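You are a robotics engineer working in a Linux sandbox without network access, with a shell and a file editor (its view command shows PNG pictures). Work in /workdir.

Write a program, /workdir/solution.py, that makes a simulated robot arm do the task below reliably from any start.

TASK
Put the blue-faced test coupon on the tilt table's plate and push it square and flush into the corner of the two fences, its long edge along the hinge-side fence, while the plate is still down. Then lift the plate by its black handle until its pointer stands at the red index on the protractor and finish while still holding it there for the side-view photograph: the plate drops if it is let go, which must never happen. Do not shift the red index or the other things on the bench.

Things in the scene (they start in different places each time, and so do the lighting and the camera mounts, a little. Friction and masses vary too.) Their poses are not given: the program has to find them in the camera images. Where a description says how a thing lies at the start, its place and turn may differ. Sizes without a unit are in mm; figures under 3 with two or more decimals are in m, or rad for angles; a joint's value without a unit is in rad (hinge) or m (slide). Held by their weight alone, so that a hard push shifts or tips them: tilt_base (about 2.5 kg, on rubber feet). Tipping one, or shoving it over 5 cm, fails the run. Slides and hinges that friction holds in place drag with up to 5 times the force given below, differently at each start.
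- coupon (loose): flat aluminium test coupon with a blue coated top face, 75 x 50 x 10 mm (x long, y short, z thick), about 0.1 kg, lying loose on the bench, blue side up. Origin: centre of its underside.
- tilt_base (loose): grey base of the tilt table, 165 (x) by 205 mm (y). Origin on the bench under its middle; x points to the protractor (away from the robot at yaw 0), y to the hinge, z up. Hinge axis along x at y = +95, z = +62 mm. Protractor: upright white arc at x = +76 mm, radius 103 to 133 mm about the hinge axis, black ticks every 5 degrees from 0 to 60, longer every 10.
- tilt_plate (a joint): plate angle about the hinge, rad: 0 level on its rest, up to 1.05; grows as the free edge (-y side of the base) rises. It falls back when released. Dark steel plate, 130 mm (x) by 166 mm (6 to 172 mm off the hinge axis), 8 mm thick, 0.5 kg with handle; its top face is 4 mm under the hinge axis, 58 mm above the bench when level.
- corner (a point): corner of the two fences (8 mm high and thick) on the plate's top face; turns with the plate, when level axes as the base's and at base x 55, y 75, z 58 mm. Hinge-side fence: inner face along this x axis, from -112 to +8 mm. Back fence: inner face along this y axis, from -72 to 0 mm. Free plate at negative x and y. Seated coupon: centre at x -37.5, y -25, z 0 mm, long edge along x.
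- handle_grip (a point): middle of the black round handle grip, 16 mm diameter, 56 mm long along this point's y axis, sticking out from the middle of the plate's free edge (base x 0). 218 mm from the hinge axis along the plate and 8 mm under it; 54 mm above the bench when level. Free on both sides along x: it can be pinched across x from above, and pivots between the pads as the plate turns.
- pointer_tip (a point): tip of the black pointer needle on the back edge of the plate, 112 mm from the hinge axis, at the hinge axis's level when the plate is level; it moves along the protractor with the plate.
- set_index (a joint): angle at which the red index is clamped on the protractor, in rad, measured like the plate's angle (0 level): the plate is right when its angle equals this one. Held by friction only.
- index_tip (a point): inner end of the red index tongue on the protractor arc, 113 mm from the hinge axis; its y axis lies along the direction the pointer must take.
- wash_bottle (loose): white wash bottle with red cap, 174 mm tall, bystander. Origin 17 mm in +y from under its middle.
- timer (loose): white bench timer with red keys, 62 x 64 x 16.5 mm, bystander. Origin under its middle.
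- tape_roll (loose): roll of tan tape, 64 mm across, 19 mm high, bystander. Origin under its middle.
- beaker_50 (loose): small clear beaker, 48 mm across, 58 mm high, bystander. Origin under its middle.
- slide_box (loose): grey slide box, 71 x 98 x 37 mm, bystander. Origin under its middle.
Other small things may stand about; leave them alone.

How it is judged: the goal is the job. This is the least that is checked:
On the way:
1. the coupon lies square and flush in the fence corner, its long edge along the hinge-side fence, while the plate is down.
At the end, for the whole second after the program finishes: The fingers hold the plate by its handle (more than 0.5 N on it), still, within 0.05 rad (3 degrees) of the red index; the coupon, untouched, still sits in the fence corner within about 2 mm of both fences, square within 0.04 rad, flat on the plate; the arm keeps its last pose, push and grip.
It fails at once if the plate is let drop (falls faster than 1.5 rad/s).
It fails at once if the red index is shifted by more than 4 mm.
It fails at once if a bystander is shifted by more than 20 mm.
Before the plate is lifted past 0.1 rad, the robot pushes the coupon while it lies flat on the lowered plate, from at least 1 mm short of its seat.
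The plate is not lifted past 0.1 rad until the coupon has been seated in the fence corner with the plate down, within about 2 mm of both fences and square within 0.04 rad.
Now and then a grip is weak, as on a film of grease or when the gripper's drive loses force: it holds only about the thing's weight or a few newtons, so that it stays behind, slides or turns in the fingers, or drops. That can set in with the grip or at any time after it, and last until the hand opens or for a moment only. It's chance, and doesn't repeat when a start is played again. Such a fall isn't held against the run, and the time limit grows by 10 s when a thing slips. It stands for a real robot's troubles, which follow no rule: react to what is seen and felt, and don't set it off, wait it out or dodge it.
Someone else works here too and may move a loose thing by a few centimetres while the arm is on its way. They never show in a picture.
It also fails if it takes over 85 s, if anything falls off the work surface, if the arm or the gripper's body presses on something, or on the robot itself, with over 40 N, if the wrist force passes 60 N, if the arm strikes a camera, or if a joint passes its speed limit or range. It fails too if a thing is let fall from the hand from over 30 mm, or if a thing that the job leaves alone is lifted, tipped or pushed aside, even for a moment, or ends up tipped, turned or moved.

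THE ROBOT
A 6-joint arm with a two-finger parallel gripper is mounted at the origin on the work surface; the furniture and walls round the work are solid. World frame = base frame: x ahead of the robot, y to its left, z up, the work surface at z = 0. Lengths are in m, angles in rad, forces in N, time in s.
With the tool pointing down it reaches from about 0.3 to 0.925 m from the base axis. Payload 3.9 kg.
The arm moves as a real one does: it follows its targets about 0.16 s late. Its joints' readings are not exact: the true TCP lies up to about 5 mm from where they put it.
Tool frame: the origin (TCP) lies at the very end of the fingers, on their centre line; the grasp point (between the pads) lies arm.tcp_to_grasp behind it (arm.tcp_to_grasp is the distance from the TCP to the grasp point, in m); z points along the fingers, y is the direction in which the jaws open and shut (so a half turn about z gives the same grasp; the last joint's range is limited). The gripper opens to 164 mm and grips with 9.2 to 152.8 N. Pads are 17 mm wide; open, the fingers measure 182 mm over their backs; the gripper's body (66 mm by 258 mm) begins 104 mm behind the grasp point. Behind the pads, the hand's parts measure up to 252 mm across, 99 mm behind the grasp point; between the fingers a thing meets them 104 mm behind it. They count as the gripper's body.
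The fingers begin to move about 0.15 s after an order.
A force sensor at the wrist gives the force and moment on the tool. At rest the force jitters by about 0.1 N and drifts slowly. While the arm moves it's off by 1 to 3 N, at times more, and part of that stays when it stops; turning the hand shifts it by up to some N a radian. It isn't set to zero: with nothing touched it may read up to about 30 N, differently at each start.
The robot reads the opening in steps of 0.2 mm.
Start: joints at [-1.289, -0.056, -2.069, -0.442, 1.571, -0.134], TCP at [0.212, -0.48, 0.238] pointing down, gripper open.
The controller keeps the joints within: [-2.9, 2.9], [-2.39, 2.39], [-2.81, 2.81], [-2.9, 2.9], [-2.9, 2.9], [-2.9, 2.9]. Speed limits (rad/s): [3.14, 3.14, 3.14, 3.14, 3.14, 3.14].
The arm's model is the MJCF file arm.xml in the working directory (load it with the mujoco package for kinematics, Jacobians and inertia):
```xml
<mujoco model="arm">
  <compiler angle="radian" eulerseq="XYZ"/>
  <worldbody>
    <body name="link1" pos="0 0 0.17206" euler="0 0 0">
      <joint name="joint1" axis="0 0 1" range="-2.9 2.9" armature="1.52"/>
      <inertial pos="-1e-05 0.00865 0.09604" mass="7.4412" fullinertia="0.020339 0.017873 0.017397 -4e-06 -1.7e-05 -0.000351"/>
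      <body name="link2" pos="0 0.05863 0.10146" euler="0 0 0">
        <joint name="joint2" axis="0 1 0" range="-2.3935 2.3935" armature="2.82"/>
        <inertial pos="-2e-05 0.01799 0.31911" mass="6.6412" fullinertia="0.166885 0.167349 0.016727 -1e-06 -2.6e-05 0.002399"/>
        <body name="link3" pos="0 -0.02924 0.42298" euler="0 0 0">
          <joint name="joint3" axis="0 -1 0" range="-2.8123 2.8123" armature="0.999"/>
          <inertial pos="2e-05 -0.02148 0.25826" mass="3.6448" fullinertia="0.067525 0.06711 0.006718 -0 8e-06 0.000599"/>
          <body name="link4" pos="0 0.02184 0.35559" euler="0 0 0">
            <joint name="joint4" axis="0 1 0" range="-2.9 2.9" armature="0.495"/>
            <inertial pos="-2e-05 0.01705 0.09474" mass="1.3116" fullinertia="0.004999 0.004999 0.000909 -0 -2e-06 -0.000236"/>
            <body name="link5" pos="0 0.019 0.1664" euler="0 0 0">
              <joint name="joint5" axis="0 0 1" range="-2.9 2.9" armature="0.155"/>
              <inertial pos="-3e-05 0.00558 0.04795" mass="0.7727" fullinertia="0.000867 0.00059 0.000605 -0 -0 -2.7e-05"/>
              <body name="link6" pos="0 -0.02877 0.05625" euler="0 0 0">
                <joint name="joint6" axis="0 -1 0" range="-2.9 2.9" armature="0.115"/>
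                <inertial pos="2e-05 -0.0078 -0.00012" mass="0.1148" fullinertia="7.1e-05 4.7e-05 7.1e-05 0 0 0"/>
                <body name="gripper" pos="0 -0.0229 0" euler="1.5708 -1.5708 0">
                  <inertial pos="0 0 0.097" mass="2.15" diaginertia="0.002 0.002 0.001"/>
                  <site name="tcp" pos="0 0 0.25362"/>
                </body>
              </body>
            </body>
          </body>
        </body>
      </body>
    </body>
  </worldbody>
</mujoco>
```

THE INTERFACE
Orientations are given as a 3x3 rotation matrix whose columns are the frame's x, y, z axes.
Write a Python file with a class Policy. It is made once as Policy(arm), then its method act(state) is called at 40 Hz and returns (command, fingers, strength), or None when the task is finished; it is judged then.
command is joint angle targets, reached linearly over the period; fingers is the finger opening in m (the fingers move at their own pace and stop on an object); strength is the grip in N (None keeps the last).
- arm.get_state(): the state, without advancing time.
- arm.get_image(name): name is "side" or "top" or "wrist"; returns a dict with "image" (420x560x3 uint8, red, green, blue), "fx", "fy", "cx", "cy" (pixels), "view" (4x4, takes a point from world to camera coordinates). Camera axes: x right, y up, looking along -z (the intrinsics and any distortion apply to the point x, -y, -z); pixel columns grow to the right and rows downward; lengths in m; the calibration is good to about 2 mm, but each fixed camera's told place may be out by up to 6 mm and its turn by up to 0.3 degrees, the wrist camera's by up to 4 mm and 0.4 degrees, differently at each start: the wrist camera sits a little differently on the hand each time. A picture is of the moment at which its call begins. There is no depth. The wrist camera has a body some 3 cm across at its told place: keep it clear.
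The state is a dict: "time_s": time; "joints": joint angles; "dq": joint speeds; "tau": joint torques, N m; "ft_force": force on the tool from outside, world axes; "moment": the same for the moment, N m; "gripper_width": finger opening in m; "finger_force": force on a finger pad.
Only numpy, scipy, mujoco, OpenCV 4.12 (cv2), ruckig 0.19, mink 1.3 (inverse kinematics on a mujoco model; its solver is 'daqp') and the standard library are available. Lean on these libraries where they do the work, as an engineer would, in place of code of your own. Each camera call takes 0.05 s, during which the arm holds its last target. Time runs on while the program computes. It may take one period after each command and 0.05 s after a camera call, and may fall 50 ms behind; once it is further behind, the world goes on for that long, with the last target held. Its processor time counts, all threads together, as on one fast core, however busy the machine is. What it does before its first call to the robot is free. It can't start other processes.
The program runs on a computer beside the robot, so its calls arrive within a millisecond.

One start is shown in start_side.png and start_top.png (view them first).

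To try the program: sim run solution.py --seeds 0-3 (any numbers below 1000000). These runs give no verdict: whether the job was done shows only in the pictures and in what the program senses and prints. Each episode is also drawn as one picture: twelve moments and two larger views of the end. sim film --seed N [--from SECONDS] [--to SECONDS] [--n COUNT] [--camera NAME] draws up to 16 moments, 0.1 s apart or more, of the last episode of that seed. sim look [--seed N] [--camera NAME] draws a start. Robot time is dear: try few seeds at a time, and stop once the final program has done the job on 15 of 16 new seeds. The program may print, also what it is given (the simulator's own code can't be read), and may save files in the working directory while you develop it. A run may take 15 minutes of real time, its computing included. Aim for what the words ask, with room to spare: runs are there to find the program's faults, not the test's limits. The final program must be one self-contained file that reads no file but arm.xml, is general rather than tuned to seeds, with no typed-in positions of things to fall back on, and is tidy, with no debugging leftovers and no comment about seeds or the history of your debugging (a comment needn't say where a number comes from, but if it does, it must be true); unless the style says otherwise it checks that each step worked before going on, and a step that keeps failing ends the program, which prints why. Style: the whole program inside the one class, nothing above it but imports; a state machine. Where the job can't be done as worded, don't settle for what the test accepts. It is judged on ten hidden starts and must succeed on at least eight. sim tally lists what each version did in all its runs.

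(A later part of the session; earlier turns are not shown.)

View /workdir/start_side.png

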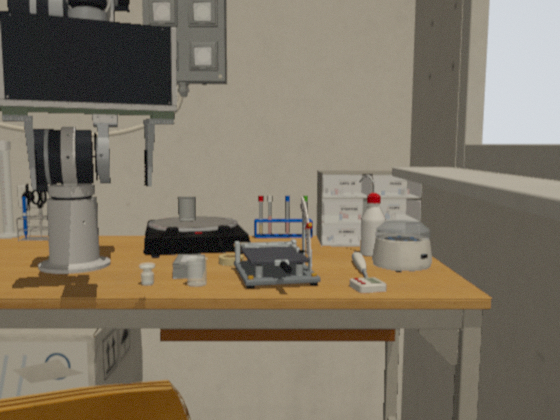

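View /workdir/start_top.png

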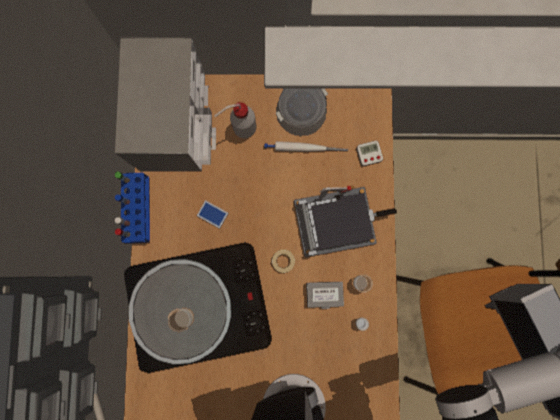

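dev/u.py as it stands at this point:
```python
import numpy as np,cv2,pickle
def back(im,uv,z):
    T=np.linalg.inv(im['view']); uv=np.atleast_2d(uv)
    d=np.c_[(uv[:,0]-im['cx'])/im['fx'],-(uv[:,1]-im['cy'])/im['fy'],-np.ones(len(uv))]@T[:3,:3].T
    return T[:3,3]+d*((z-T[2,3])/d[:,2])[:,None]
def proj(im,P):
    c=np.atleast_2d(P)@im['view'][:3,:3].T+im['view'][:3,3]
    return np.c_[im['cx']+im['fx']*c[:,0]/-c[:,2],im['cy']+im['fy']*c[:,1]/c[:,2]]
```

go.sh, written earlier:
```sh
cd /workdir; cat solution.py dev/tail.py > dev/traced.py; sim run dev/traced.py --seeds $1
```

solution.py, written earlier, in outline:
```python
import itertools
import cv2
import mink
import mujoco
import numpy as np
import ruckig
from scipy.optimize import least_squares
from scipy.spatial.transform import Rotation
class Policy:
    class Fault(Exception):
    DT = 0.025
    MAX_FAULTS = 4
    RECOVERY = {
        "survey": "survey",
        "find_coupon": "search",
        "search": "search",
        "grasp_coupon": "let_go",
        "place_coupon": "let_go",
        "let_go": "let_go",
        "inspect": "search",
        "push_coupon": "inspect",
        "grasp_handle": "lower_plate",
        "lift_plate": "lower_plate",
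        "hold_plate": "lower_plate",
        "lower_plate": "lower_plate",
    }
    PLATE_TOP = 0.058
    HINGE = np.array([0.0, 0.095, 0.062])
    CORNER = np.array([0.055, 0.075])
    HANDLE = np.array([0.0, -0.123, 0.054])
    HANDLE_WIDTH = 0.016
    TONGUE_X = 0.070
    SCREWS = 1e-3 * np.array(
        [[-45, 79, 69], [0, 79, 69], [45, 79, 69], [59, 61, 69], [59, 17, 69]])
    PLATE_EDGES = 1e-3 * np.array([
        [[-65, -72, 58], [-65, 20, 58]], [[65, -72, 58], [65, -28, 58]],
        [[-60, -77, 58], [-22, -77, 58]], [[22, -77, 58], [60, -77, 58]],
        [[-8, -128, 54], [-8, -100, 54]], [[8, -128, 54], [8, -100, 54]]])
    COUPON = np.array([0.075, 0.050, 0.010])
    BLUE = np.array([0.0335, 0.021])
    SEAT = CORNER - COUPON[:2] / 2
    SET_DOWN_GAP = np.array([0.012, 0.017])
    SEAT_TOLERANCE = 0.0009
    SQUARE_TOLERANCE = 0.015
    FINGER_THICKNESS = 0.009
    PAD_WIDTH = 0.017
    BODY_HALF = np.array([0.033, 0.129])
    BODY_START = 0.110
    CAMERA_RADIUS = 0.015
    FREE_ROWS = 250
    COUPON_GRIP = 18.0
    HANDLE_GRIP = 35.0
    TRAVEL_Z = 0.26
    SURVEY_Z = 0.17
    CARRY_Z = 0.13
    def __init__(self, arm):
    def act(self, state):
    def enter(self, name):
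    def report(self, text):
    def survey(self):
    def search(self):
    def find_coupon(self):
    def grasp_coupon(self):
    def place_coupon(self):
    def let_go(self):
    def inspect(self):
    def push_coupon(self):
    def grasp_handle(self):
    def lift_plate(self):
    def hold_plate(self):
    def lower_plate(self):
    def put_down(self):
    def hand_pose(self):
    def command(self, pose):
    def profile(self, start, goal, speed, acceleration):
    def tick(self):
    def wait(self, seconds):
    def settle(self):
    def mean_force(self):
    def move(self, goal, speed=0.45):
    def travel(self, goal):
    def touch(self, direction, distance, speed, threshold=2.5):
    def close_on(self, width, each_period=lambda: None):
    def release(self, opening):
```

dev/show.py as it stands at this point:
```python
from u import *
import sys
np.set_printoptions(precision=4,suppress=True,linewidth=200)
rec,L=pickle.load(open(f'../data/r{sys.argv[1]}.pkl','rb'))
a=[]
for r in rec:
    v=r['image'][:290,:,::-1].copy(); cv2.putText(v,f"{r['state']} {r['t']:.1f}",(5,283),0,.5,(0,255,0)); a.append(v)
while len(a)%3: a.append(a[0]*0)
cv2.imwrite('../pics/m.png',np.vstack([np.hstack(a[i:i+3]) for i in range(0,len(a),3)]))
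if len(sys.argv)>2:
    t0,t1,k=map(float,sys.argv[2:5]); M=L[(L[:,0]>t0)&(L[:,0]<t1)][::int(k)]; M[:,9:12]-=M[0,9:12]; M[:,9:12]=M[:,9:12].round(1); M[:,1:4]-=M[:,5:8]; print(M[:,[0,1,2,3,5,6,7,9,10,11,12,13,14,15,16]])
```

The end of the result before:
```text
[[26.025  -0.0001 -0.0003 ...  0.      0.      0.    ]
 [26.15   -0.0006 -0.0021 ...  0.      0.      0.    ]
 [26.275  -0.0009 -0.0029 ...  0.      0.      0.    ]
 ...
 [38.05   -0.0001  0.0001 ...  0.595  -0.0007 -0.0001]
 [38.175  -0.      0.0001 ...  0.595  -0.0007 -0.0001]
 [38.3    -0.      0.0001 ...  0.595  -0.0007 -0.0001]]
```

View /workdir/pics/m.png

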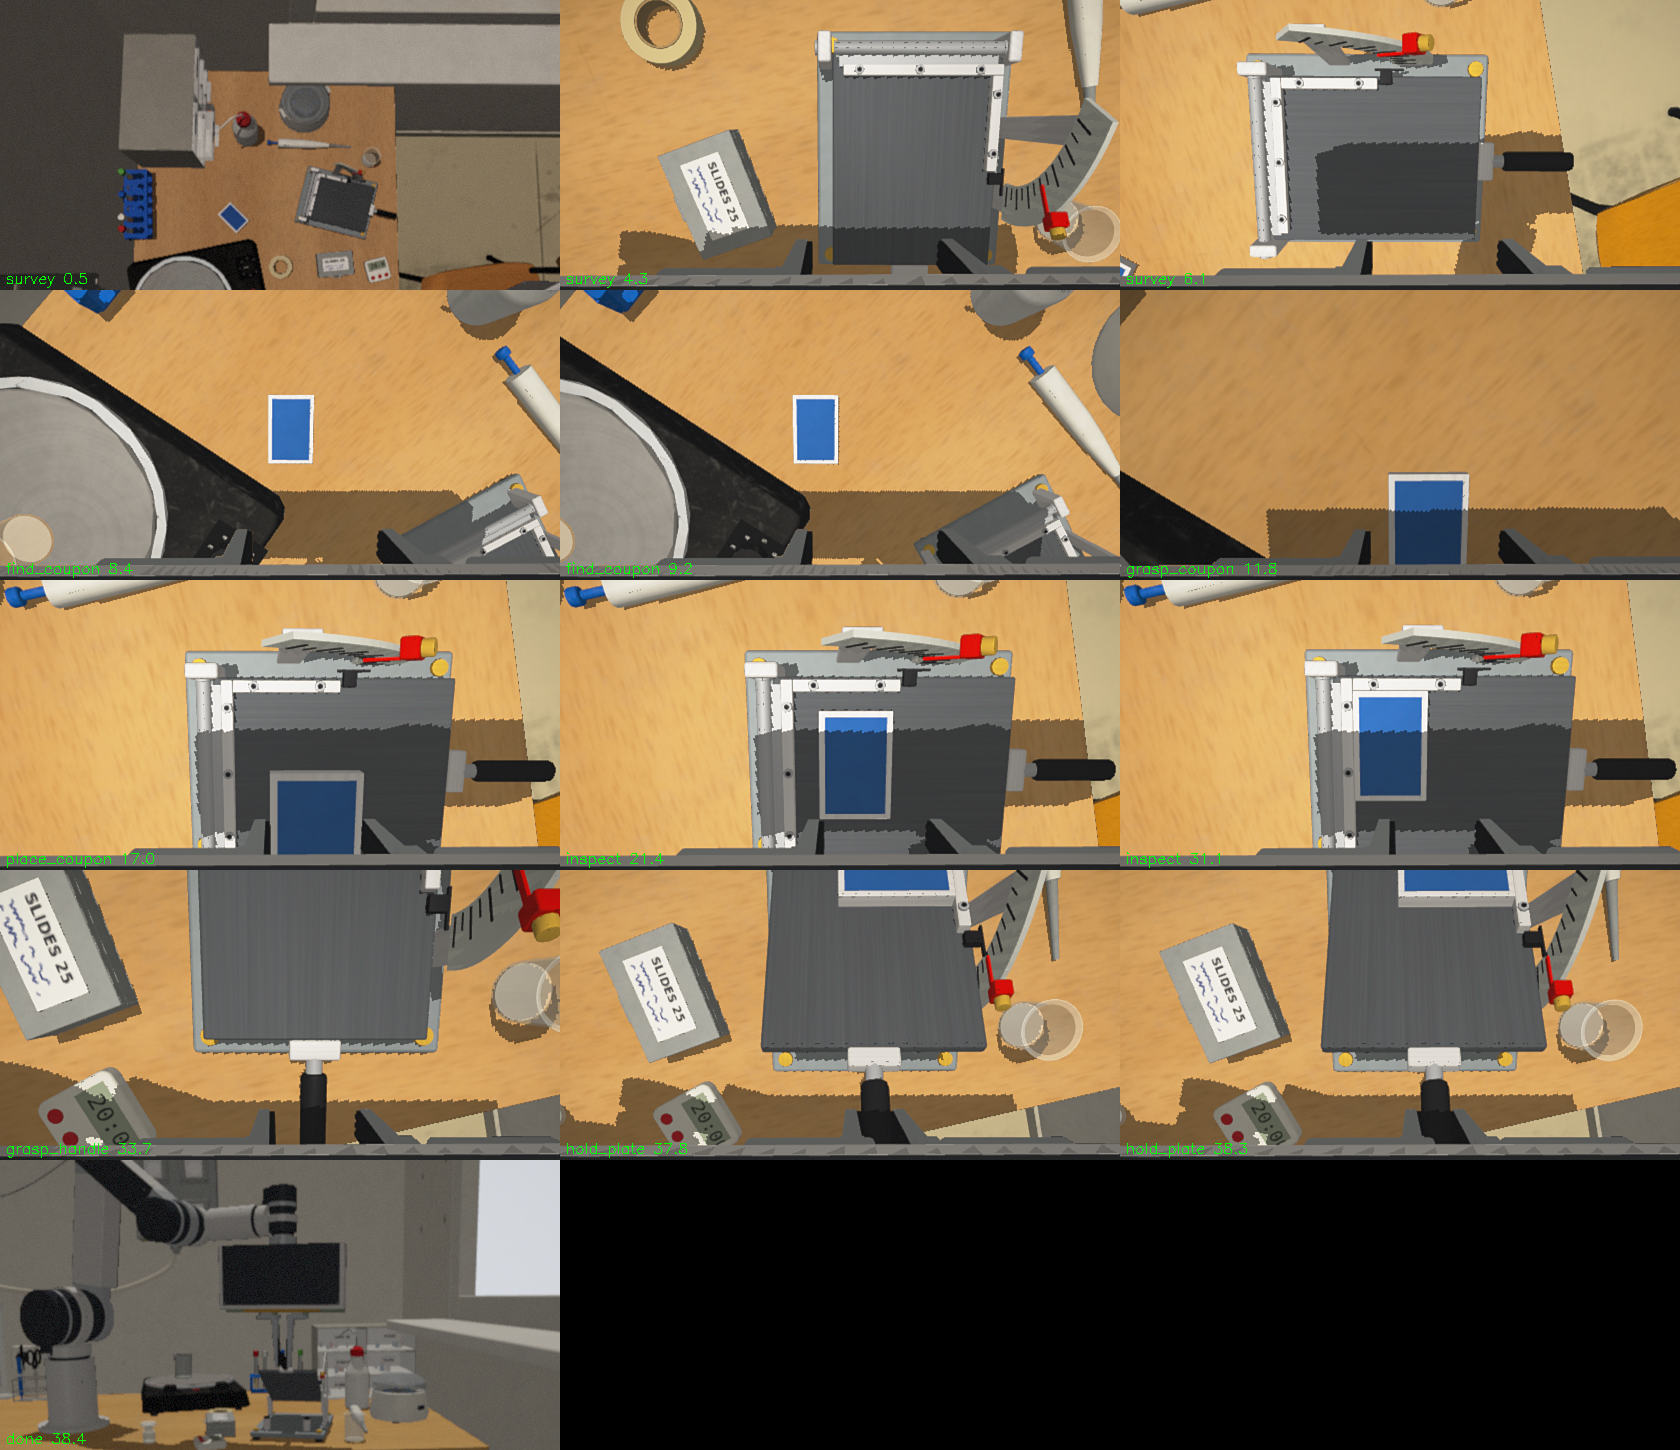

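```bash
cd /workdir/dev; sed -i 's/linewidth=200/linewidth=200,threshold=99999/' show.py; python show.py 606769 26.3 39 6; for s in 2 4 15; do sh go.sh $s; done
```

```text
[[26.325  -0.0008 -0.0023  0.0006  0.5539 -0.1077  0.0642  0.      0.      0.      0.0005  0.      0.      0.      0.    ]
 [26.475   0.0002 -0.0012  0.0097  0.553  -0.1088  0.0645 -0.     -0.1    -1.2     0.0005  0.      0.      0.      0.    ]
 [26.625   0.0003 -0.0007  0.0074  0.5529 -0.1094  0.0718 -0.1     0.5     0.4     0.0005  0.      0.      0.      0.    ]
 [26.775  -0.0025  0.0025  0.0013  0.5533 -0.1098  0.0779  0.2     0.1     0.      0.0005  0.      0.      0.      0.    ]
 [26.925  -0.0168  0.0202 -0.0003  0.5509 -0.1075  0.0795  1.4    -0.9    -0.1     0.0095  0.      0.      0.      0.    ]
 [27.075  -0.0212  0.0256 -0.0002  0.5369 -0.091   0.0794  2.     -0.3     0.      0.0138  0.      0.      0.      0.    ]
 [27.225  -0.0083  0.0101 -0.0001  0.5203 -0.0711  0.0793 -1.      1.7    -0.1     0.014   0.      0.      0.      0.    ]
 [27.375  -0.0017  0.002  -0.0044  0.5137 -0.063   0.0793 -0.1     1.     -0.1     0.014   0.      0.      0.      0.    ]
 [27.525  -0.001   0.0007 -0.011   0.513  -0.0617  0.0761  0.8     0.7     1.      0.014   0.      0.      0.      0.    ]
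 [27.675   0.0001  0.0002 -0.0034  0.5121 -0.0612  0.0676 -0.1     0.6    -1.4     0.014   0.      0.      0.      0.    ]
 [27.825   0.0046 -0.0011 -0.0003  0.5121 -0.0612  0.0645  0.1     0.3     0.4     0.014   0.      0.      0.      0.    ]
 [27.975   0.0064 -0.0016  0.0001  0.5156 -0.062   0.0641  0.      0.2    -0.3     0.014   0.      0.      0.      0.    ]
 [28.125   0.006  -0.0015  0.0001  0.5208 -0.0633  0.0641  0.3     0.9    -0.2     0.014   0.1222  0.      0.      0.    ]
 [28.275   0.0018 -0.0004  0.      0.5254 -0.0645  0.0642  0.1     0.2    -0.5     0.014   0.0736  0.      0.      0.    ]
 [28.425   0.0003 -0.      0.      0.5269 -0.0649  0.0642 -0.1     0.3     0.1     0.014   0.0971  0.      0.      0.    ]
 [28.575   0.0005 -0.0001  0.      0.5271 -0.0649  0.0642  0.7     0.4     0.1     0.014   0.0968  0.      0.      0.    ]
 [28.725   0.0007 -0.0001  0.      0.5275 -0.065   0.0642 -0.1     0.5    -0.      0.014   0.09    0.      0.      0.    ]
 [28.875   0.0007 -0.0001  0.      0.528  -0.0652  0.0642 -0.1     0.3    -0.4     0.014   0.0885  0.      0.      0.    ]
 [29.025   0.0007 -0.0002  0.      0.5286 -0.0653  0.0642  0.1     0.8    -0.      0.014   0.0889  0.      0.      0.    ]
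 [29.175   0.0007 -0.0001  0.      0.5292 -0.0655  0.0642  0.2     0.1    -0.1     0.014   0.0893  0.      0.      0.    ]
 [29.325  -0.0004  0.0001  0.0001  0.5295 -0.0655  0.0641 -6.5     1.9     7.      0.014   3.722   0.      0.      0.    ]
 [29.475  -0.0021  0.0005  0.0001  0.5295 -0.0655  0.064  -6.4     1.8     6.6     0.014   3.5137  0.      0.      0.    ]
 [29.625  -0.002   0.0005  0.0004  0.5283 -0.0652  0.064   0.      0.8    -0.6     0.014   0.      0.      0.      0.    ]
 [29.775  -0.0007  0.0002  0.0075  0.5269 -0.0648  0.0647  0.      0.9    -0.4     0.014   0.      0.      0.      0.    ]
 [29.925   0.0008 -0.0002  0.0089  0.5254 -0.0644  0.0703  0.6     1.     -1.3     0.014   0.      0.      0.      0.    ]
 [30.075   0.     -0.      0.0031  0.5262 -0.0646  0.0774  0.7     0.2     0.6     0.014   0.      0.      0.      0.    ]
 [30.225   0.0002 -0.0001  0.0048  0.526  -0.0646  0.0802  0.5     0.5    -0.7     0.02    0.      0.      0.      0.    ]
 [30.375   0.     -0.0008  0.0025  0.5263 -0.0646  0.0839  0.7     0.5    -0.1     0.0405  0.      0.      0.      0.    ]
 [30.525   0.0006 -0.0098  0.0164  0.526  -0.0653  0.0866  0.3     1.     -1.4     0.0448  0.      0.      0.      0.    ]
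 [30.675   0.0007 -0.0145  0.0245  0.5265 -0.0731  0.1002 -0.3     0.3    -0.6     0.0449  0.      0.      0.      0.    ]
 [30.825  -0.0004 -0.0064  0.0102  0.5277 -0.0843  0.1198  0.5    -0.3     1.2     0.0449  0.      0.      0.      0.    ]
 [30.975  -0.0004 -0.0014  0.0017  0.5276 -0.0893  0.1283 -0.2    -0.2     0.8     0.0449  0.      0.      0.      0.    ]
 [31.125   0.0001 -0.0005  0.0005  0.5272 -0.0903  0.1295  0.2     0.2     0.      0.0449  0.      0.      0.      0.    ]
 [31.325  -0.     -0.0017  0.0001  0.5272 -0.0906  0.1298  0.3     0.4    -0.2     0.0449  0.      0.      0.      0.    ]
 [31.475  -0.0006 -0.0088 -0.0007  0.5271 -0.0923  0.1299  0.2     1.2     0.3     0.0449  0.      0.      0.      0.    ]
 [31.625  -0.0013 -0.0184 -0.0018  0.5263 -0.0998  0.1297 -0.2     1.4     0.7     0.0449  0.      0.      0.      0.    ]
 [31.775  -0.0019 -0.0244 -0.0023  0.5251 -0.115   0.1286  0.4     0.7    -0.1     0.0449  0.      0.      0.      0.    ]
 [31.925  -0.0021 -0.0258 -0.0024  0.5235 -0.135   0.1271 -1.9    -1.1    -0.9     0.0449  0.      0.      0.      0.    ]
 [32.075  -0.0021 -0.026  -0.0024  0.5217 -0.1563  0.1255 -1.1    -1.4     0.5     0.0449  0.      0.      0.      0.    ]
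 [32.225  -0.0021 -0.026  -0.0024  0.52   -0.1777  0.1239 -1.3    -3.5    -0.5     0.0449  0.      0.      0.      0.    ]
 [32.375  -0.002  -0.0245 -0.0023  0.5182 -0.199   0.1223 -1.     -5.     -0.      0.0449  0.      0.      0.      0.    ]
 [32.525  -0.0014 -0.0173 -0.0018  0.5165 -0.2187  0.1208 -0.7    -5.5     0.3     0.0449  0.      0.      0.      0.    ]
 [32.675  -0.0005 -0.0077 -0.0011  0.5153 -0.2325  0.1197 -0.5    -6.9     0.1     0.0449  0.      0.      0.      0.    ]
 [32.825   0.0001 -0.0017 -0.0012  0.5147 -0.2385  0.1193  0.     -6.9     0.3     0.0449  0.      0.      0.      0.    ]
 [32.975  -0.0005 -0.0001 -0.0137  0.5152 -0.2402  0.1184 -0.4    -6.      0.7     0.0449  0.      0.      0.      0.    ]
 [33.125  -0.0012  0.0005 -0.0247  0.516  -0.2408  0.1074  0.1    -5.3     0.5     0.0449  0.      0.      0.      0.    ]
 [33.275  -0.0007  0.0002 -0.0123  0.5155 -0.2405  0.088   1.7    -5.5    -0.7     0.0449  0.      0.      0.      0.    ]
 [33.425  -0.0002  0.     -0.0024  0.515  -0.2403  0.0781 -0.2    -6.2    -0.4     0.0449  0.      0.      0.      0.    ]
 [33.575  -0.0004  0.0001 -0.0007  0.5151 -0.2404  0.0764  0.2    -5.9    -0.1     0.0449  0.      0.      0.      0.    ]
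 [33.775  -0.0002 -0.     -0.0009  0.515  -0.2403  0.076   0.1    -6.2     0.      0.0449  0.      0.      0.      0.    ]
 [33.925   0.0001 -0.001  -0.0108  0.5151 -0.2405  0.0749  0.1    -6.      1.5     0.0449  0.      0.      0.      0.    ]
 [34.075   0.0004 -0.0016 -0.0165  0.5155 -0.2414  0.0659  0.     -5.9     0.9     0.0449  0.      0.      0.      0.    ]
 [34.225   0.0005 -0.001  -0.0085  0.5156 -0.2426  0.0522  0.1    -6.8    -1.      0.0449  0.      0.      0.      0.    ]
 [34.375   0.0004 -0.0003 -0.0013  0.5157 -0.2433  0.045   0.     -6.3    -0.4     0.0449  0.      0.      0.      0.    ]
 [34.525  -0.     -0.     -0.0003  0.5161 -0.2436  0.044  -0.     -6.2     0.3     0.0449  0.      0.      0.      0.    ]
 [34.675  -0.0001  0.     -0.0002  0.5161 -0.2436  0.0438 -0.     -6.2     0.2     0.0449  0.      0.      0.      0.    ]
 [34.825  -0.0001  0.     -0.0001  0.5161 -0.2436  0.0438 -0.1    -6.2     0.1     0.0358  0.      0.      0.      0.    ]
 [34.975   0.0001  0.0001 -0.      0.516  -0.2436  0.0437  5.4    -7.3    -1.4     0.0152 35.3084  0.      0.      0.    ]
 [35.125  -0.      0.0001 -0.0001  0.5161 -0.2437  0.0438  2.9    -6.1    -1.2     0.015  35.0012  0.      0.      0.    ]
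 [35.275   0.      0.0001  0.      0.5161 -0.2437  0.0437  2.8    -5.9    -1.1     0.015  35.0014  0.0005  0.      0.    ]
 [35.425  -0.     -0.      0.0027  0.5161 -0.2437  0.0437  2.9    -6.3    -0.9     0.015  35.0011  0.0126  0.      0.    ]
 [35.575   0.0008 -0.0004  0.0086  0.5154 -0.2434  0.0452  3.8    -9.4    -3.3     0.015  35.0027  0.0464  0.0001  0.    ]
 [35.725   0.0009  0.      0.0117  0.5154 -0.2435  0.0518  1.8    -7.3    -3.7     0.015  35.0029  0.0911  0.0001  0.    ]
 [35.875   0.001   0.0006  0.0123  0.5154 -0.2433  0.061   0.5    -3.9    -4.2     0.015  34.9999  0.1361  0.0001 -0.    ]
 [36.025   0.0011  0.0012  0.0123  0.5156 -0.2427  0.0708 -1.7    -4.5    -3.1     0.015  35.0003  0.1811  0.0001 -0.    ]
 [36.175   0.0012  0.0017  0.0122  0.5159 -0.2417  0.0806 -4.5    -4.1    -4.3     0.015  35.001   0.2261  0.0001 -0.    ]
 [36.325   0.0009  0.0023  0.0118  0.5166 -0.2403  0.0905 -3.6    -4.8    -4.2     0.015  34.9995  0.2711  0.     -0.    ]
 [36.475   0.0008  0.0029  0.0115  0.5172 -0.2384  0.1003 -3.4    -4.4    -4.      0.0152 35.0003  0.3161 -0.0001 -0.    ]
 [36.625   0.0009  0.0034  0.0113  0.5179 -0.236   0.1099 -4.3    -4.6    -4.6     0.0152 35.0004  0.3611 -0.0001 -0.    ]
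 [36.775   0.0009  0.0039  0.0111  0.5185 -0.2332  0.1193 -4.3    -3.9    -3.7     0.0152 35.0013  0.4061 -0.0002 -0.    ]
 [36.925   0.001   0.0043  0.0109  0.5193 -0.2301  0.1286 -3.6    -4.2    -4.5     0.0152 35.0009  0.4511 -0.0003 -0.    ]
 [37.075   0.0011  0.0048  0.0107  0.5201 -0.2265  0.1377 -4.1    -5.3    -3.8     0.0152 35.0006  0.4961 -0.0004 -0.    ]
 [37.225   0.0013  0.0053  0.0104  0.5211 -0.2225  0.1466 -3.9    -5.6    -4.1     0.0152 35.0007  0.541  -0.0004 -0.    ]
 [37.375   0.0012  0.0049  0.0088  0.5221 -0.2182  0.1553 -3.5    -4.7    -3.7     0.0152 35.0014  0.578  -0.0005 -0.    ]
 [37.525   0.0006  0.0027  0.0046  0.523  -0.2143  0.1624 -4.4    -5.     -4.7     0.0152 35.0018  0.5938 -0.0006 -0.0001]
 [37.675   0.0001  0.0008  0.0011  0.5235 -0.2122  0.1661 -3.7    -4.5    -4.4     0.0152 35.0019  0.595  -0.0007 -0.0001]
 [37.875  -0.      0.0001  0.0001  0.5236 -0.2115  0.1671 -2.8    -4.9    -4.8     0.0152 35.0022  0.595  -0.0007 -0.0001]
 [38.025  -0.      0.0001  0.      0.5236 -0.2115  0.1672 -2.9    -4.9    -4.6     0.0152 35.0041  0.595  -0.0007 -0.0001]
 [38.175  -0.      0.0001 -0.      0.5236 -0.2115  0.1672 -2.4    -5.3    -4.8     0.0152 35.0049  0.595  -0.0007 -0.0001]
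 [38.325  -0.      0.     -0.0001  0.5236 -0.2114  0.1673 -2.3    -5.     -4.6     0.0152 35.0046  0.595  -0.0007 -0.0001]]
seed 2: ran (55.24 s, 0.52 s of it while the program computed)
  peaks (forces smoothed over 0.04 s; joint_speed as a share of its limit): {'wrist_N': 12.44, 'joint_speed': 0.56}; upsets: ['coupon was moved 19 mm at 12.4 s']
  printed:
    tag 639716
      6.2 s  index at 28.3 deg
       6.2 -> find_coupon
       fit find_coupon [ 0.5447  0.2604 -0.0023 -0.3258  0.0597 -0.0042] 1.0
       grasp [-0.012  0.005  0.     0.   ] [0.535 0.269 0.    2.816] 0.082 0.016 3473 shift [ 0.0032 -0.0029  0.    ]
       9.2 -> grasp_coupon
       fit grasp_coupon [ 0.5447  0.2604  0.     -0.3258  0.      0.    ] 0.0
     13.8 s  grasp_coupon: the coupon has moved
       13.8 -> let_go
       14.8 -> find_coupon
       fit find_coupon [ 0.5613  0.2506 -0.0034 -0.3267  0.0201 -0.0199] 1.0
       grasp [-0.012  0.03   0.     0.   ] [0.56  0.283 0.    2.815] 0.132 -0.003 3438 shift [ 0.0032 -0.0029  0.    ]
       18.5 -> grasp_coupon
       fit grasp_coupon [ 5.602e-01  2.503e-01  2.000e-04 -3.312e-01  5.900e-03  5.500e-03] 1.0
       touch [ 0  0 -1] (0.0043, 0.0037)
       29.8 -> place_coupon
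       touch [ 0  0 -1] (0.0061, 0.0636)
       35.6 -> inspect
       fit inspect [ 0.5817  0.0901  0.0587 -0.351   0.0042 -0.0032] 1.0
       fit inspect [ 0.5818  0.0901  0.0599 -0.3513  0.     -0.    ] 1.0
     36.9 s  coupon 14.0 mm from the back fence, 15.3 mm from the hinge-side fence, -0.133 rad off square
       36.9 -> push_coupon
       touch [ 0  0 -1] (0.0035, 0.0612)
       touch [0.2 1.  0. ] (0.0027, 0.0642)
       touch [ 1.  -0.2  0. ] (0.0024, 0.0642)
       45.8 -> inspect
       fit inspect [ 0.5983  0.1014  0.0584 -0.2196 -0.      0.0227] 1.0
       fit inspect [ 0.5986  0.1013  0.06   -0.22   -0.     -0.    ] 1.0
     47.0 s  coupon 0.0 mm from the back fence, 0.7 mm from the hinge-side fence, -0.001 rad off square
       47.0 -> grasp_handle
       fit grasp_handle [ 5.734e-01  5.650e-02  5.000e-04 -2.180e-01  0.000e+00] 0.92
       51.0 -> lift_plate
       53.1 -> hold_plate
       fit hold_plate [ 5.722e-01  5.290e-02  5.000e-04 -2.229e-01  5.014e-01] 0.95
       fit hold_plate [ 5.722e-01  5.290e-02  5.000e-04 -2.232e-01  5.020e-01] 0.95
     53.9 s  holding the plate at 28.8 deg, index at 28.3 deg
seed 2 drawn, picture: /workdir/pics/film_4_2.png
1 run
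seed 4: ran (40.5 s, 0.53 s of it while the program computed)
  peaks (forces smoothed over 0.04 s; joint_speed as a share of its limit): {'wrist_N': 13.42, 'joint_speed': 0.56}
  printed:
    tag 046302
      6.1 s  index at 41.2 deg
       6.1 -> find_coupon
       fit find_coupon [ 0.5362  0.3054 -0.0019 -0.5757  0.0944  0.0304] 1.0
       grasp [-0.012 -0.04   0.     0.   ] [ 0.504  0.278  0.    -0.576] 0.152 0.011 3349 shift [-0.0003 -0.0017  0.    ]
       9.3 -> grasp_coupon
       fit grasp_coupon [ 0.536   0.3028 -0.0012 -0.5766  0.0269 -0.0097] 1.0
       touch [ 0  0 -1] (0.0042, 0.0038)
       15.9 -> place_coupon
       touch [ 0  0 -1] (0.0062, 0.0635)
       20.4 -> inspect
       fit inspect [ 0.6093  0.0194  0.0575  0.0025  0.0009 -0.0266] 1.0
       fit inspect [ 0.6091  0.0194  0.0577  0.0023  0.     -0.    ] 1.0
     21.6 s  coupon 4.6 mm from the back fence, 12.6 mm from the hinge-side fence, 0.219 rad off square
       21.6 -> push_coupon
       touch [ 0  0 -1] (0.0035, 0.0612)
       touch [0.2 1.  0. ] (0.0028, 0.0642)
       touch [ 1.  -0.2  0. ] (0.0024, 0.0642)
       30.3 -> inspect
       fit inspect [ 0.6162  0.0308  0.0569 -0.2183  0.0107 -0.0031] 1.0
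       fit inspect [ 0.6162  0.0307  0.0572 -0.2179  0.     -0.    ] 1.0
     31.5 s  coupon 0.1 mm from the back fence, 0.1 mm from the hinge-side fence, -0.001 rad off square
       31.5 -> grasp_handle
       fit grasp_handle [ 0.5901 -0.0153 -0.0012 -0.2186  0.    ] 0.96
       35.5 -> lift_plate
       38.4 -> hold_plate
       fit hold_plate [ 0.5898 -0.0152 -0.0012 -0.2197  0.7087] 0.87
       fit hold_plate [ 0.5898 -0.0152 -0.0012 -0.2191  0.7108] 0.88
     39.1 s  holding the plate at 40.7 deg, index at 41.2 deg
seed 4 drawn, picture: /workdir/pics/film_5_4.png
1 run
seed 15: ran (41.91 s, 2.78 s of it while the program computed)
  peaks (forces smoothed over 0.04 s; joint_speed as a share of its limit): {'wrist_N': 24.53, 'joint_speed': 0.52}
  printed:
    tag 173758
      6.1 s  index at 32.5 deg
       6.1 -> find_coupon
       fit find_coupon [ 0.615   0.1965  0.0036 -0.8366  0.0218 -0.0101] 1.0
       grasp [ 0.012 -0.04   0.     0.   ] [ 0.593  0.161  0.    -0.837] 0.152 -0.005 3705 shift [0.0011 0.0023 0.    ]
       9.2 -> grasp_coupon
     12.3 s  grasp_coupon: unexpected contact
       12.3 -> let_go
       13.2 -> find_coupon
       fit find_coupon [ 0.6157  0.1962  0.0047 -0.8372  0.0208 -0.013 ] 1.0
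       fit find_coupon [ 0.6149  0.197   0.0035 -0.836   0.0407  0.0241] 1.0
     15.6 s  find_coupon: there is no room for the hand round the coupon
       15.6 -> search
       18.1 -> find_coupon
       fit find_coupon [ 0.6149  0.1967  0.0033 -0.8375  0.0309 -0.0037] 1.0
     21.8 s  find_coupon: there is no room for the hand round the coupon
       21.8 -> search
       24.3 -> find_coupon
       fit find_coupon [ 0.6151  0.1967  0.004  -0.8359  0.0443 -0.0119] 1.0
     28.0 s  find_coupon: there is no room for the hand round the coupon
       28.0 -> search
       30.6 -> find_coupon
       fit find_coupon [ 6.147e-01  1.965e-01  3.300e-03 -8.348e-01  1.000e-04 -4.800e-03] 1.0
     34.2 s  find_coupon: there is no room for the hand round the coupon
       34.2 -> search
       36.8 -> find_coupon
       fit find_coupon [ 0.6151  0.1967  0.0037 -0.8363  0.0511 -0.0089] 1.0
     40.5 s  find_coupon: there is no room for the hand round the coupon
     40.5 s  giving up, find_coupon keeps failing
seed 15 drawn, picture: /workdir/pics/film_6_15.png
1 run
```

```bash
cd /workdir/dev; cat > cloud.py <<'E'
from u import *
import sys; sys.path.insert(0,'..')
from solution import Policy
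out=[]
for tag,k in [a.split(':') for a in sys.argv[1:]]:
    rec,L=pickle.load(open(f'../data/r{tag}.pkl','rb')); k=int(k); l,r=rec[k],rec[k+1]
    P=Policy.__new__(Policy); P.bench_tint=None; P.table=r['table']; P.coupon=r['coupon']; P.index=r['index']; P.camera_in_tool=r['cit']
    o=P.obstacles(l,r)
    try: g=P.plan_grasp(o); print(tag,P.relative(P.coupon,g[0]).round(3),g[0][3],g[1:])
    except Exception as e: print(repr(e)); g=None
    S=1000; px=lambda p:(np.c_[280-(p[:,1]-P.coupon[1])*S,210-(p[:,0]-P.coupon[0])*S]).astype(np.int32)
    v=np.zeros((420,560,3),np.uint8); a=l['image'][:,:,::-1].copy(); o=o[o[:,2].argsort()]
    col=cv2.applyColorMap((o[:,2]/.25*255).clip(0,255).astype(np.uint8),cv2.COLORMAP_JET)[:,0]
    for p,c,u in zip(px(o),col,P.project(l,o).astype(int)): cv2.circle(v,tuple(map(int,p)),1,c.tolist(),-1); cv2.circle(a,tuple(map(int,u)),1,c.tolist(),-1)
    sq=np.array([[1,1,0],[1,-1,0],[-1,-1,0],[-1,1,0]])
    cv2.polylines(v,[px(P.to_world(P.coupon,sq*P.COUPON/2))],True,(255,255,255))
    if g: cv2.polylines(v,[px(P.to_world(g[0],sq*[.033,.129,0]))],True,(255,255,255))
    out.append(np.hstack([l['image'][:,:,::-1],a,v]))
cv2.imwrite('../pics/m.png',np.vstack(out))
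E
python cloud.py 639716:6 046302:3 173758:3;  cp ../pics/m.png ../pics/m2.png; python show.py 173758 10.5 13 2
```

View /workdir/pics/m2.png

```bash
cd /workdir; sim film --seed 15 --from 11 --to 12.6 --n 4 --camera top;  sim film --seed 15 --from 11 --to 12.6 --n 4 --camera wrist
```

```text
639716 [-0.012  0.03   0.     0.   ] 2.814844376450145 (np.float64(0.132), np.float64(-0.003072508308073846))
046302 [-0.012 -0.04   0.     0.   ] -0.5757116854822366 (np.float64(0.152), np.float64(0.011323007939429832))
173758 [ 0.012 -0.04   0.     0.   ] -0.8366216609847784 (np.float64(0.152), np.float64(-0.0037443088259286224))
[[10.525  -0.0013 -0.0005 -0.0443  0.5947  0.1613  0.1839  0.      0.      0.      0.1521  0.      0.      0.      0.    ]
 [10.575  -0.0011 -0.0005 -0.0362  0.5944  0.1613  0.1701  0.2     0.5    -0.4     0.1521  0.      0.      0.      0.    ]
 [10.625  -0.0007 -0.0004 -0.0269  0.5941  0.1613  0.158  -0.3    -0.     -2.9     0.1521  0.      0.      0.      0.    ]
 [10.675  -0.0004 -0.0004 -0.0181  0.5937  0.1612  0.1482  0.3    -0.2    -3.      0.1521  0.      0.      0.      0.    ]
 [10.725  -0.0001 -0.0003 -0.0109  0.5934  0.1611  0.1409  0.5    -0.     -2.2     0.1521  0.      0.      0.      0.    ]
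 [10.775   0.0001 -0.0003 -0.0064  0.5933  0.1611  0.1362  0.2     0.1    -2.      0.1521  0.      0.      0.      0.    ]
 [10.825   0.     -0.0003 -0.0047  0.5933  0.1611  0.1335  0.4    -0.     -1.1     0.1521  0.      0.      0.      0.    ]
 [10.875  -0.0002 -0.0003 -0.0048  0.5936  0.1611  0.1321  0.4    -0.1    -0.5     0.1521  0.      0.      0.      0.    ]
 [10.925  -0.0004 -0.0002 -0.0053  0.5937  0.1611  0.1311  0.7    -0.2     0.1     0.1521  0.      0.      0.      0.    ]
 [10.975  -0.0005 -0.0002 -0.0056  0.5938  0.1611  0.1299 -0.3     0.2    -0.1     0.1521  0.      0.      0.      0.    ]
 [11.025  -0.0004 -0.0002 -0.0058  0.5938  0.1611  0.1286  0.1     0.6    -0.3     0.1521  0.      0.      0.      0.    ]
 [11.075  -0.0004 -0.0002 -0.0058  0.5937  0.161   0.1271 -0.1     0.4     0.      0.1521  0.      0.      0.      0.    ]
 [11.125  -0.0003 -0.0001 -0.0057  0.5936  0.161   0.1255 -0.1     0.1    -0.2     0.1521  0.      0.      0.      0.    ]
 [11.175  -0.0002 -0.0001 -0.0057  0.5936  0.1609  0.124   0.3    -0.      0.2     0.1521  0.      0.      0.      0.    ]
 [11.225  -0.0002 -0.0001 -0.0056  0.5935  0.1609  0.1224  0.4     0.2     0.2     0.1521  0.      0.      0.      0.    ]
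 [11.275  -0.0001 -0.0001 -0.0056  0.5935  0.1609  0.1208  1.      0.5     0.3     0.1521  0.      0.      0.      0.    ]
 [11.325  -0.0001 -0.0001 -0.0055  0.5934  0.1609  0.1193  0.1    -0.3    -0.      0.1521  0.      0.      0.      0.    ]
 [11.375  -0.0001 -0.     -0.0055  0.5934  0.1609  0.1178  0.6    -0.7    -0.1     0.1521  0.      0.      0.      0.    ]
 [11.425  -0.     -0.     -0.0054  0.5934  0.1608  0.1162  0.6    -0.      0.2     0.1521  0.      0.      0.      0.    ]
 [11.475  -0.0001 -0.     -0.0054  0.5934  0.1608  0.1147  0.9    -0.3     0.1     0.1521  0.      0.      0.      0.    ]
 [11.525  -0.     -0.     -0.0054  0.5934  0.1608  0.1132  0.8    -0.2     0.      0.1521  0.      0.      0.      0.    ]
 [11.575  -0.      0.     -0.0054  0.5934  0.1608  0.1117  0.6    -0.1     0.6     0.1521  0.      0.      0.      0.    ]
 [11.625  -0.     -0.     -0.0054  0.5934  0.1608  0.1102  0.7     0.      0.3     0.1521  0.      0.      0.      0.    ]
 [11.675  -0.      0.     -0.0054  0.5934  0.1608  0.1087 -0.     -0.6     0.4     0.1521  0.      0.      0.      0.    ]
 [11.725  -0.      0.     -0.0054  0.5934  0.1608  0.1072  0.3    -0.5     0.2     0.1521  0.      0.      0.      0.    ]
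 [11.775  -0.     -0.     -0.0054  0.5934  0.1608  0.1057  0.4    -0.      0.      0.1521  0.      0.      0.      0.    ]
 [11.825  -0.      0.     -0.0054  0.5934  0.1608  0.1042  0.2    -0.      0.3     0.1521  0.      0.      0.      0.    ]
 [11.875  -0.     -0.     -0.0054  0.5934  0.1608  0.1027  0.7    -0.4    -0.2     0.1521  0.      0.      0.      0.    ]
 [11.925  -0.0004 -0.0001 -0.0058  0.5938  0.1609  0.1016 -2.5    -2.6     7.3     0.1521  0.      0.      0.      0.    ]
 [11.975  -0.0015 -0.0002 -0.0069  0.5948  0.161   0.1012 -3.9    -3.8    13.8     0.1521  0.      0.      0.      0.    ]
 [12.025  -0.0025 -0.0003 -0.008   0.5958  0.1611  0.1008 -5.5    -5.6    19.1     0.1521  0.      0.      0.      0.    ]
 [12.075  -0.002  -0.0003  0.0008  0.5968  0.1613  0.1004 -6.7    -7.7    24.5     0.1521  0.      0.      0.      0.    ]
 [12.125  -0.0026 -0.0004  0.001   0.5974  0.1614  0.1002  3.1    -3.3    16.9     0.1521  0.      0.      0.      0.    ]
 [12.175  -0.0023 -0.0003  0.0008  0.5971  0.1613  0.1004  3.7    -2.9    13.2     0.1521  0.      0.      0.      0.    ]
 [12.225  -0.0017 -0.0002  0.0005  0.5965  0.1611  0.1007  2.9    -3.     10.5     0.1521  0.      0.      0.      0.    ]
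 [12.275  -0.0013 -0.0001  0.0002  0.5961  0.161   0.1009  2.2    -2.2     9.1     0.1521  0.      0.      0.      0.    ]
 [12.325  -0.0011 -0.      0.0001  0.5959  0.161   0.1011  1.9    -1.8     8.3     0.1521  0.      0.      0.      0.    ]
 [12.375  -0.001   0.      0.0002  0.5958  0.161   0.1011  2.3    -1.9     7.8     0.1521  0.      0.      0.      0.    ]
 [12.425  -0.0009  0.      0.0014  0.5957  0.1609  0.1012  2.4    -1.6     8.      0.1521  0.      0.      0.      0.    ]
 [12.475  -0.0008  0.0001  0.0046  0.5956  0.1609  0.1012  2.2    -1.6     6.7     0.1521  0.      0.      0.      0.    ]
 [12.525  -0.0004  0.0002  0.0107  0.5952  0.1608  0.1014  1.6    -1.1     3.6     0.1521  0.      0.      0.      0.    ]
 [12.575   0.0006  0.0005  0.0194  0.5943  0.1605  0.1019 -0.2     0.1    -1.1     0.1521  0.      0.      0.      0.    ]
 [12.625   0.0015  0.0007  0.0294  0.5933  0.1603  0.1042 -0.6    -0.3    -2.9     0.1521  0.      0.      0.      0.    ]
 [12.675   0.0015  0.0008  0.0391  0.5933  0.1602  0.1094  0.4     1.1    -3.2     0.1521  0.      0.      0.      0.    ]
 [12.725   0.0013  0.0007  0.0482  0.5935  0.1603  0.1174  1.5     0.6    -2.2     0.1521  0.      0.      0.      0.    ]
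 [12.775   0.0011  0.0007  0.0555  0.5937  0.1603  0.1279  0.6     1.2    -2.7     0.1521  0.      0.      0.      0.    ]
 [12.825   0.0008  0.0006  0.0602  0.5941  0.1604  0.1408  0.8     0.8    -2.7     0.1521  0.      0.      0.      0.    ]
 [12.875   0.0003  0.0006  0.0617  0.5945  0.1604  0.1558  0.9     0.2    -2.5     0.1521  0.      0.      0.      0.    ]
 [12.925  -0.0001  0.0005  0.0596  0.5949  0.1605  0.1721  1.7    -0.9    -2.7     0.1521  0.      0.      0.      0.    ]
 [12.975  -0.0005  0.0004  0.0542  0.5954  0.1606  0.1888  0.9    -0.5    -1.      0.1521  0.      0.      0.      0.    ]]
```

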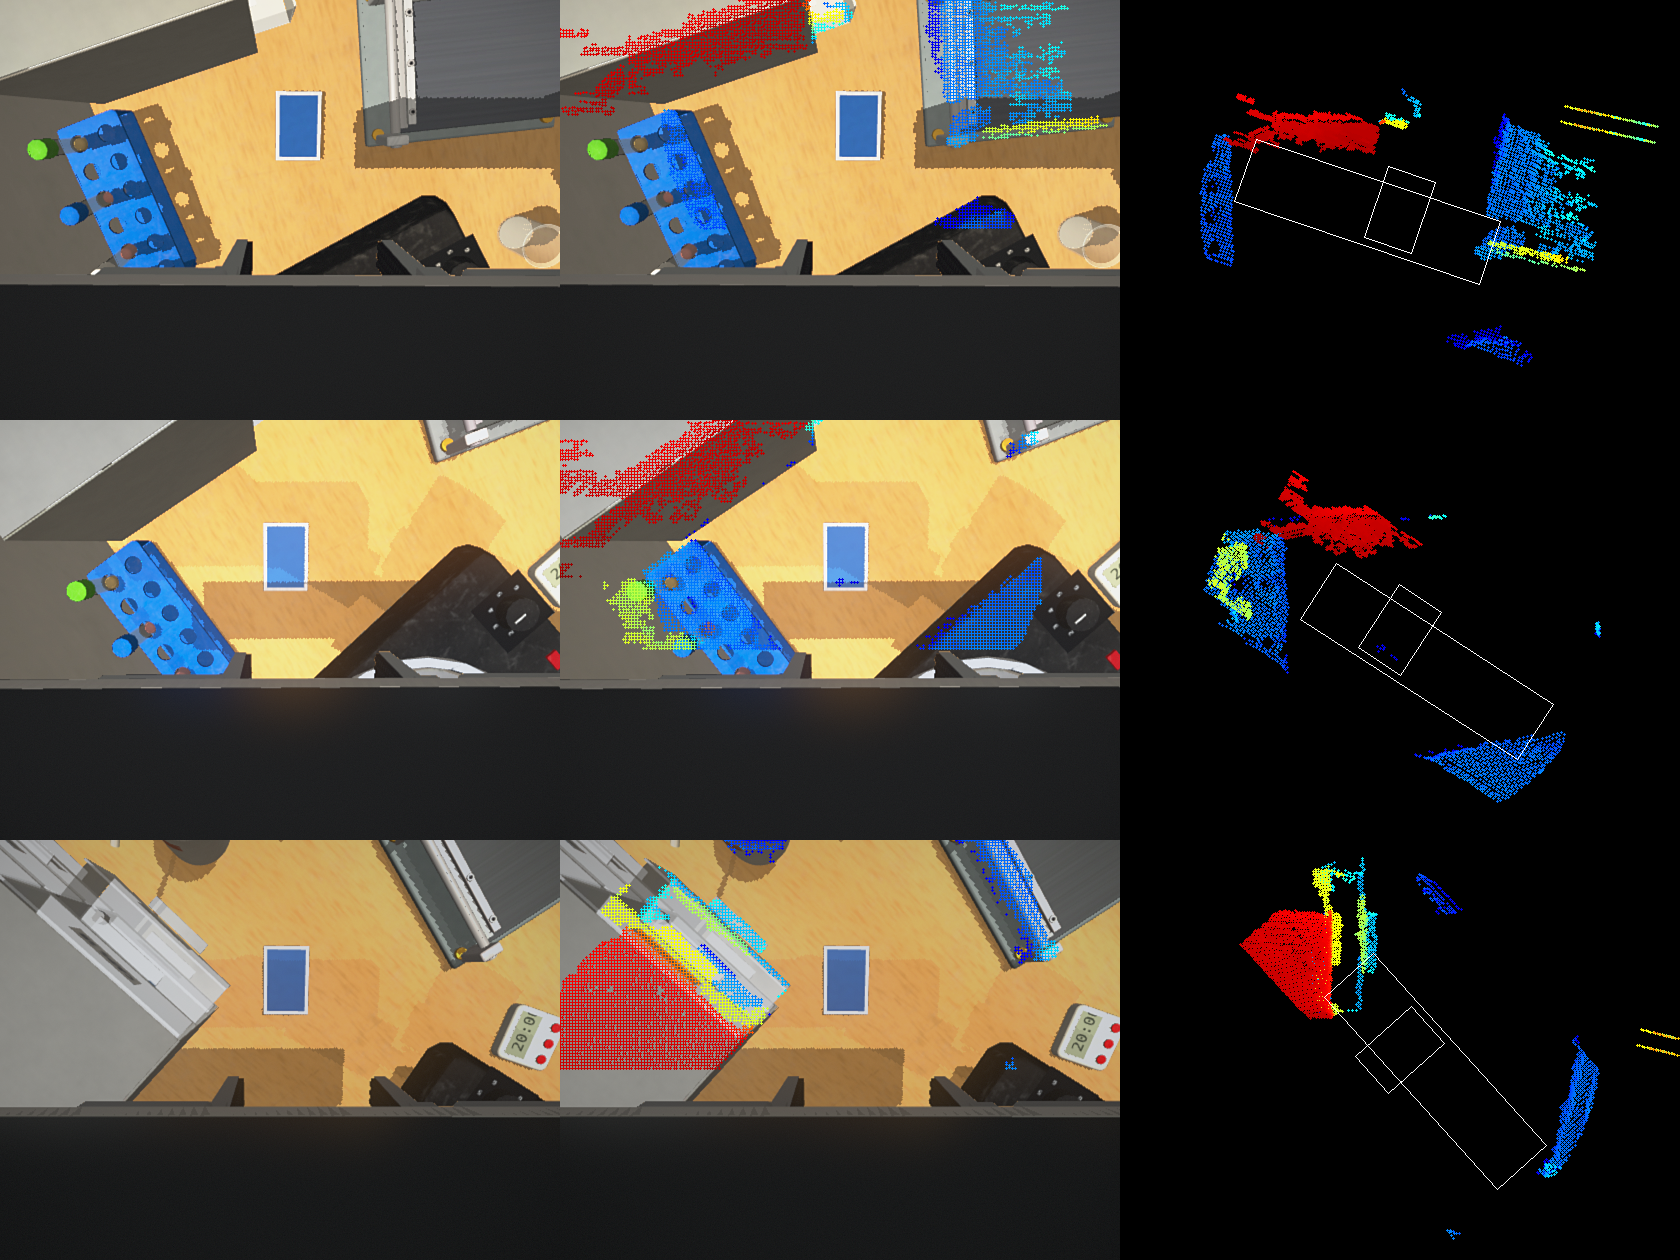

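```text
picture: /workdir/pics/part_0_15.png
picture: /workdir/pics/part_1_15.png
```

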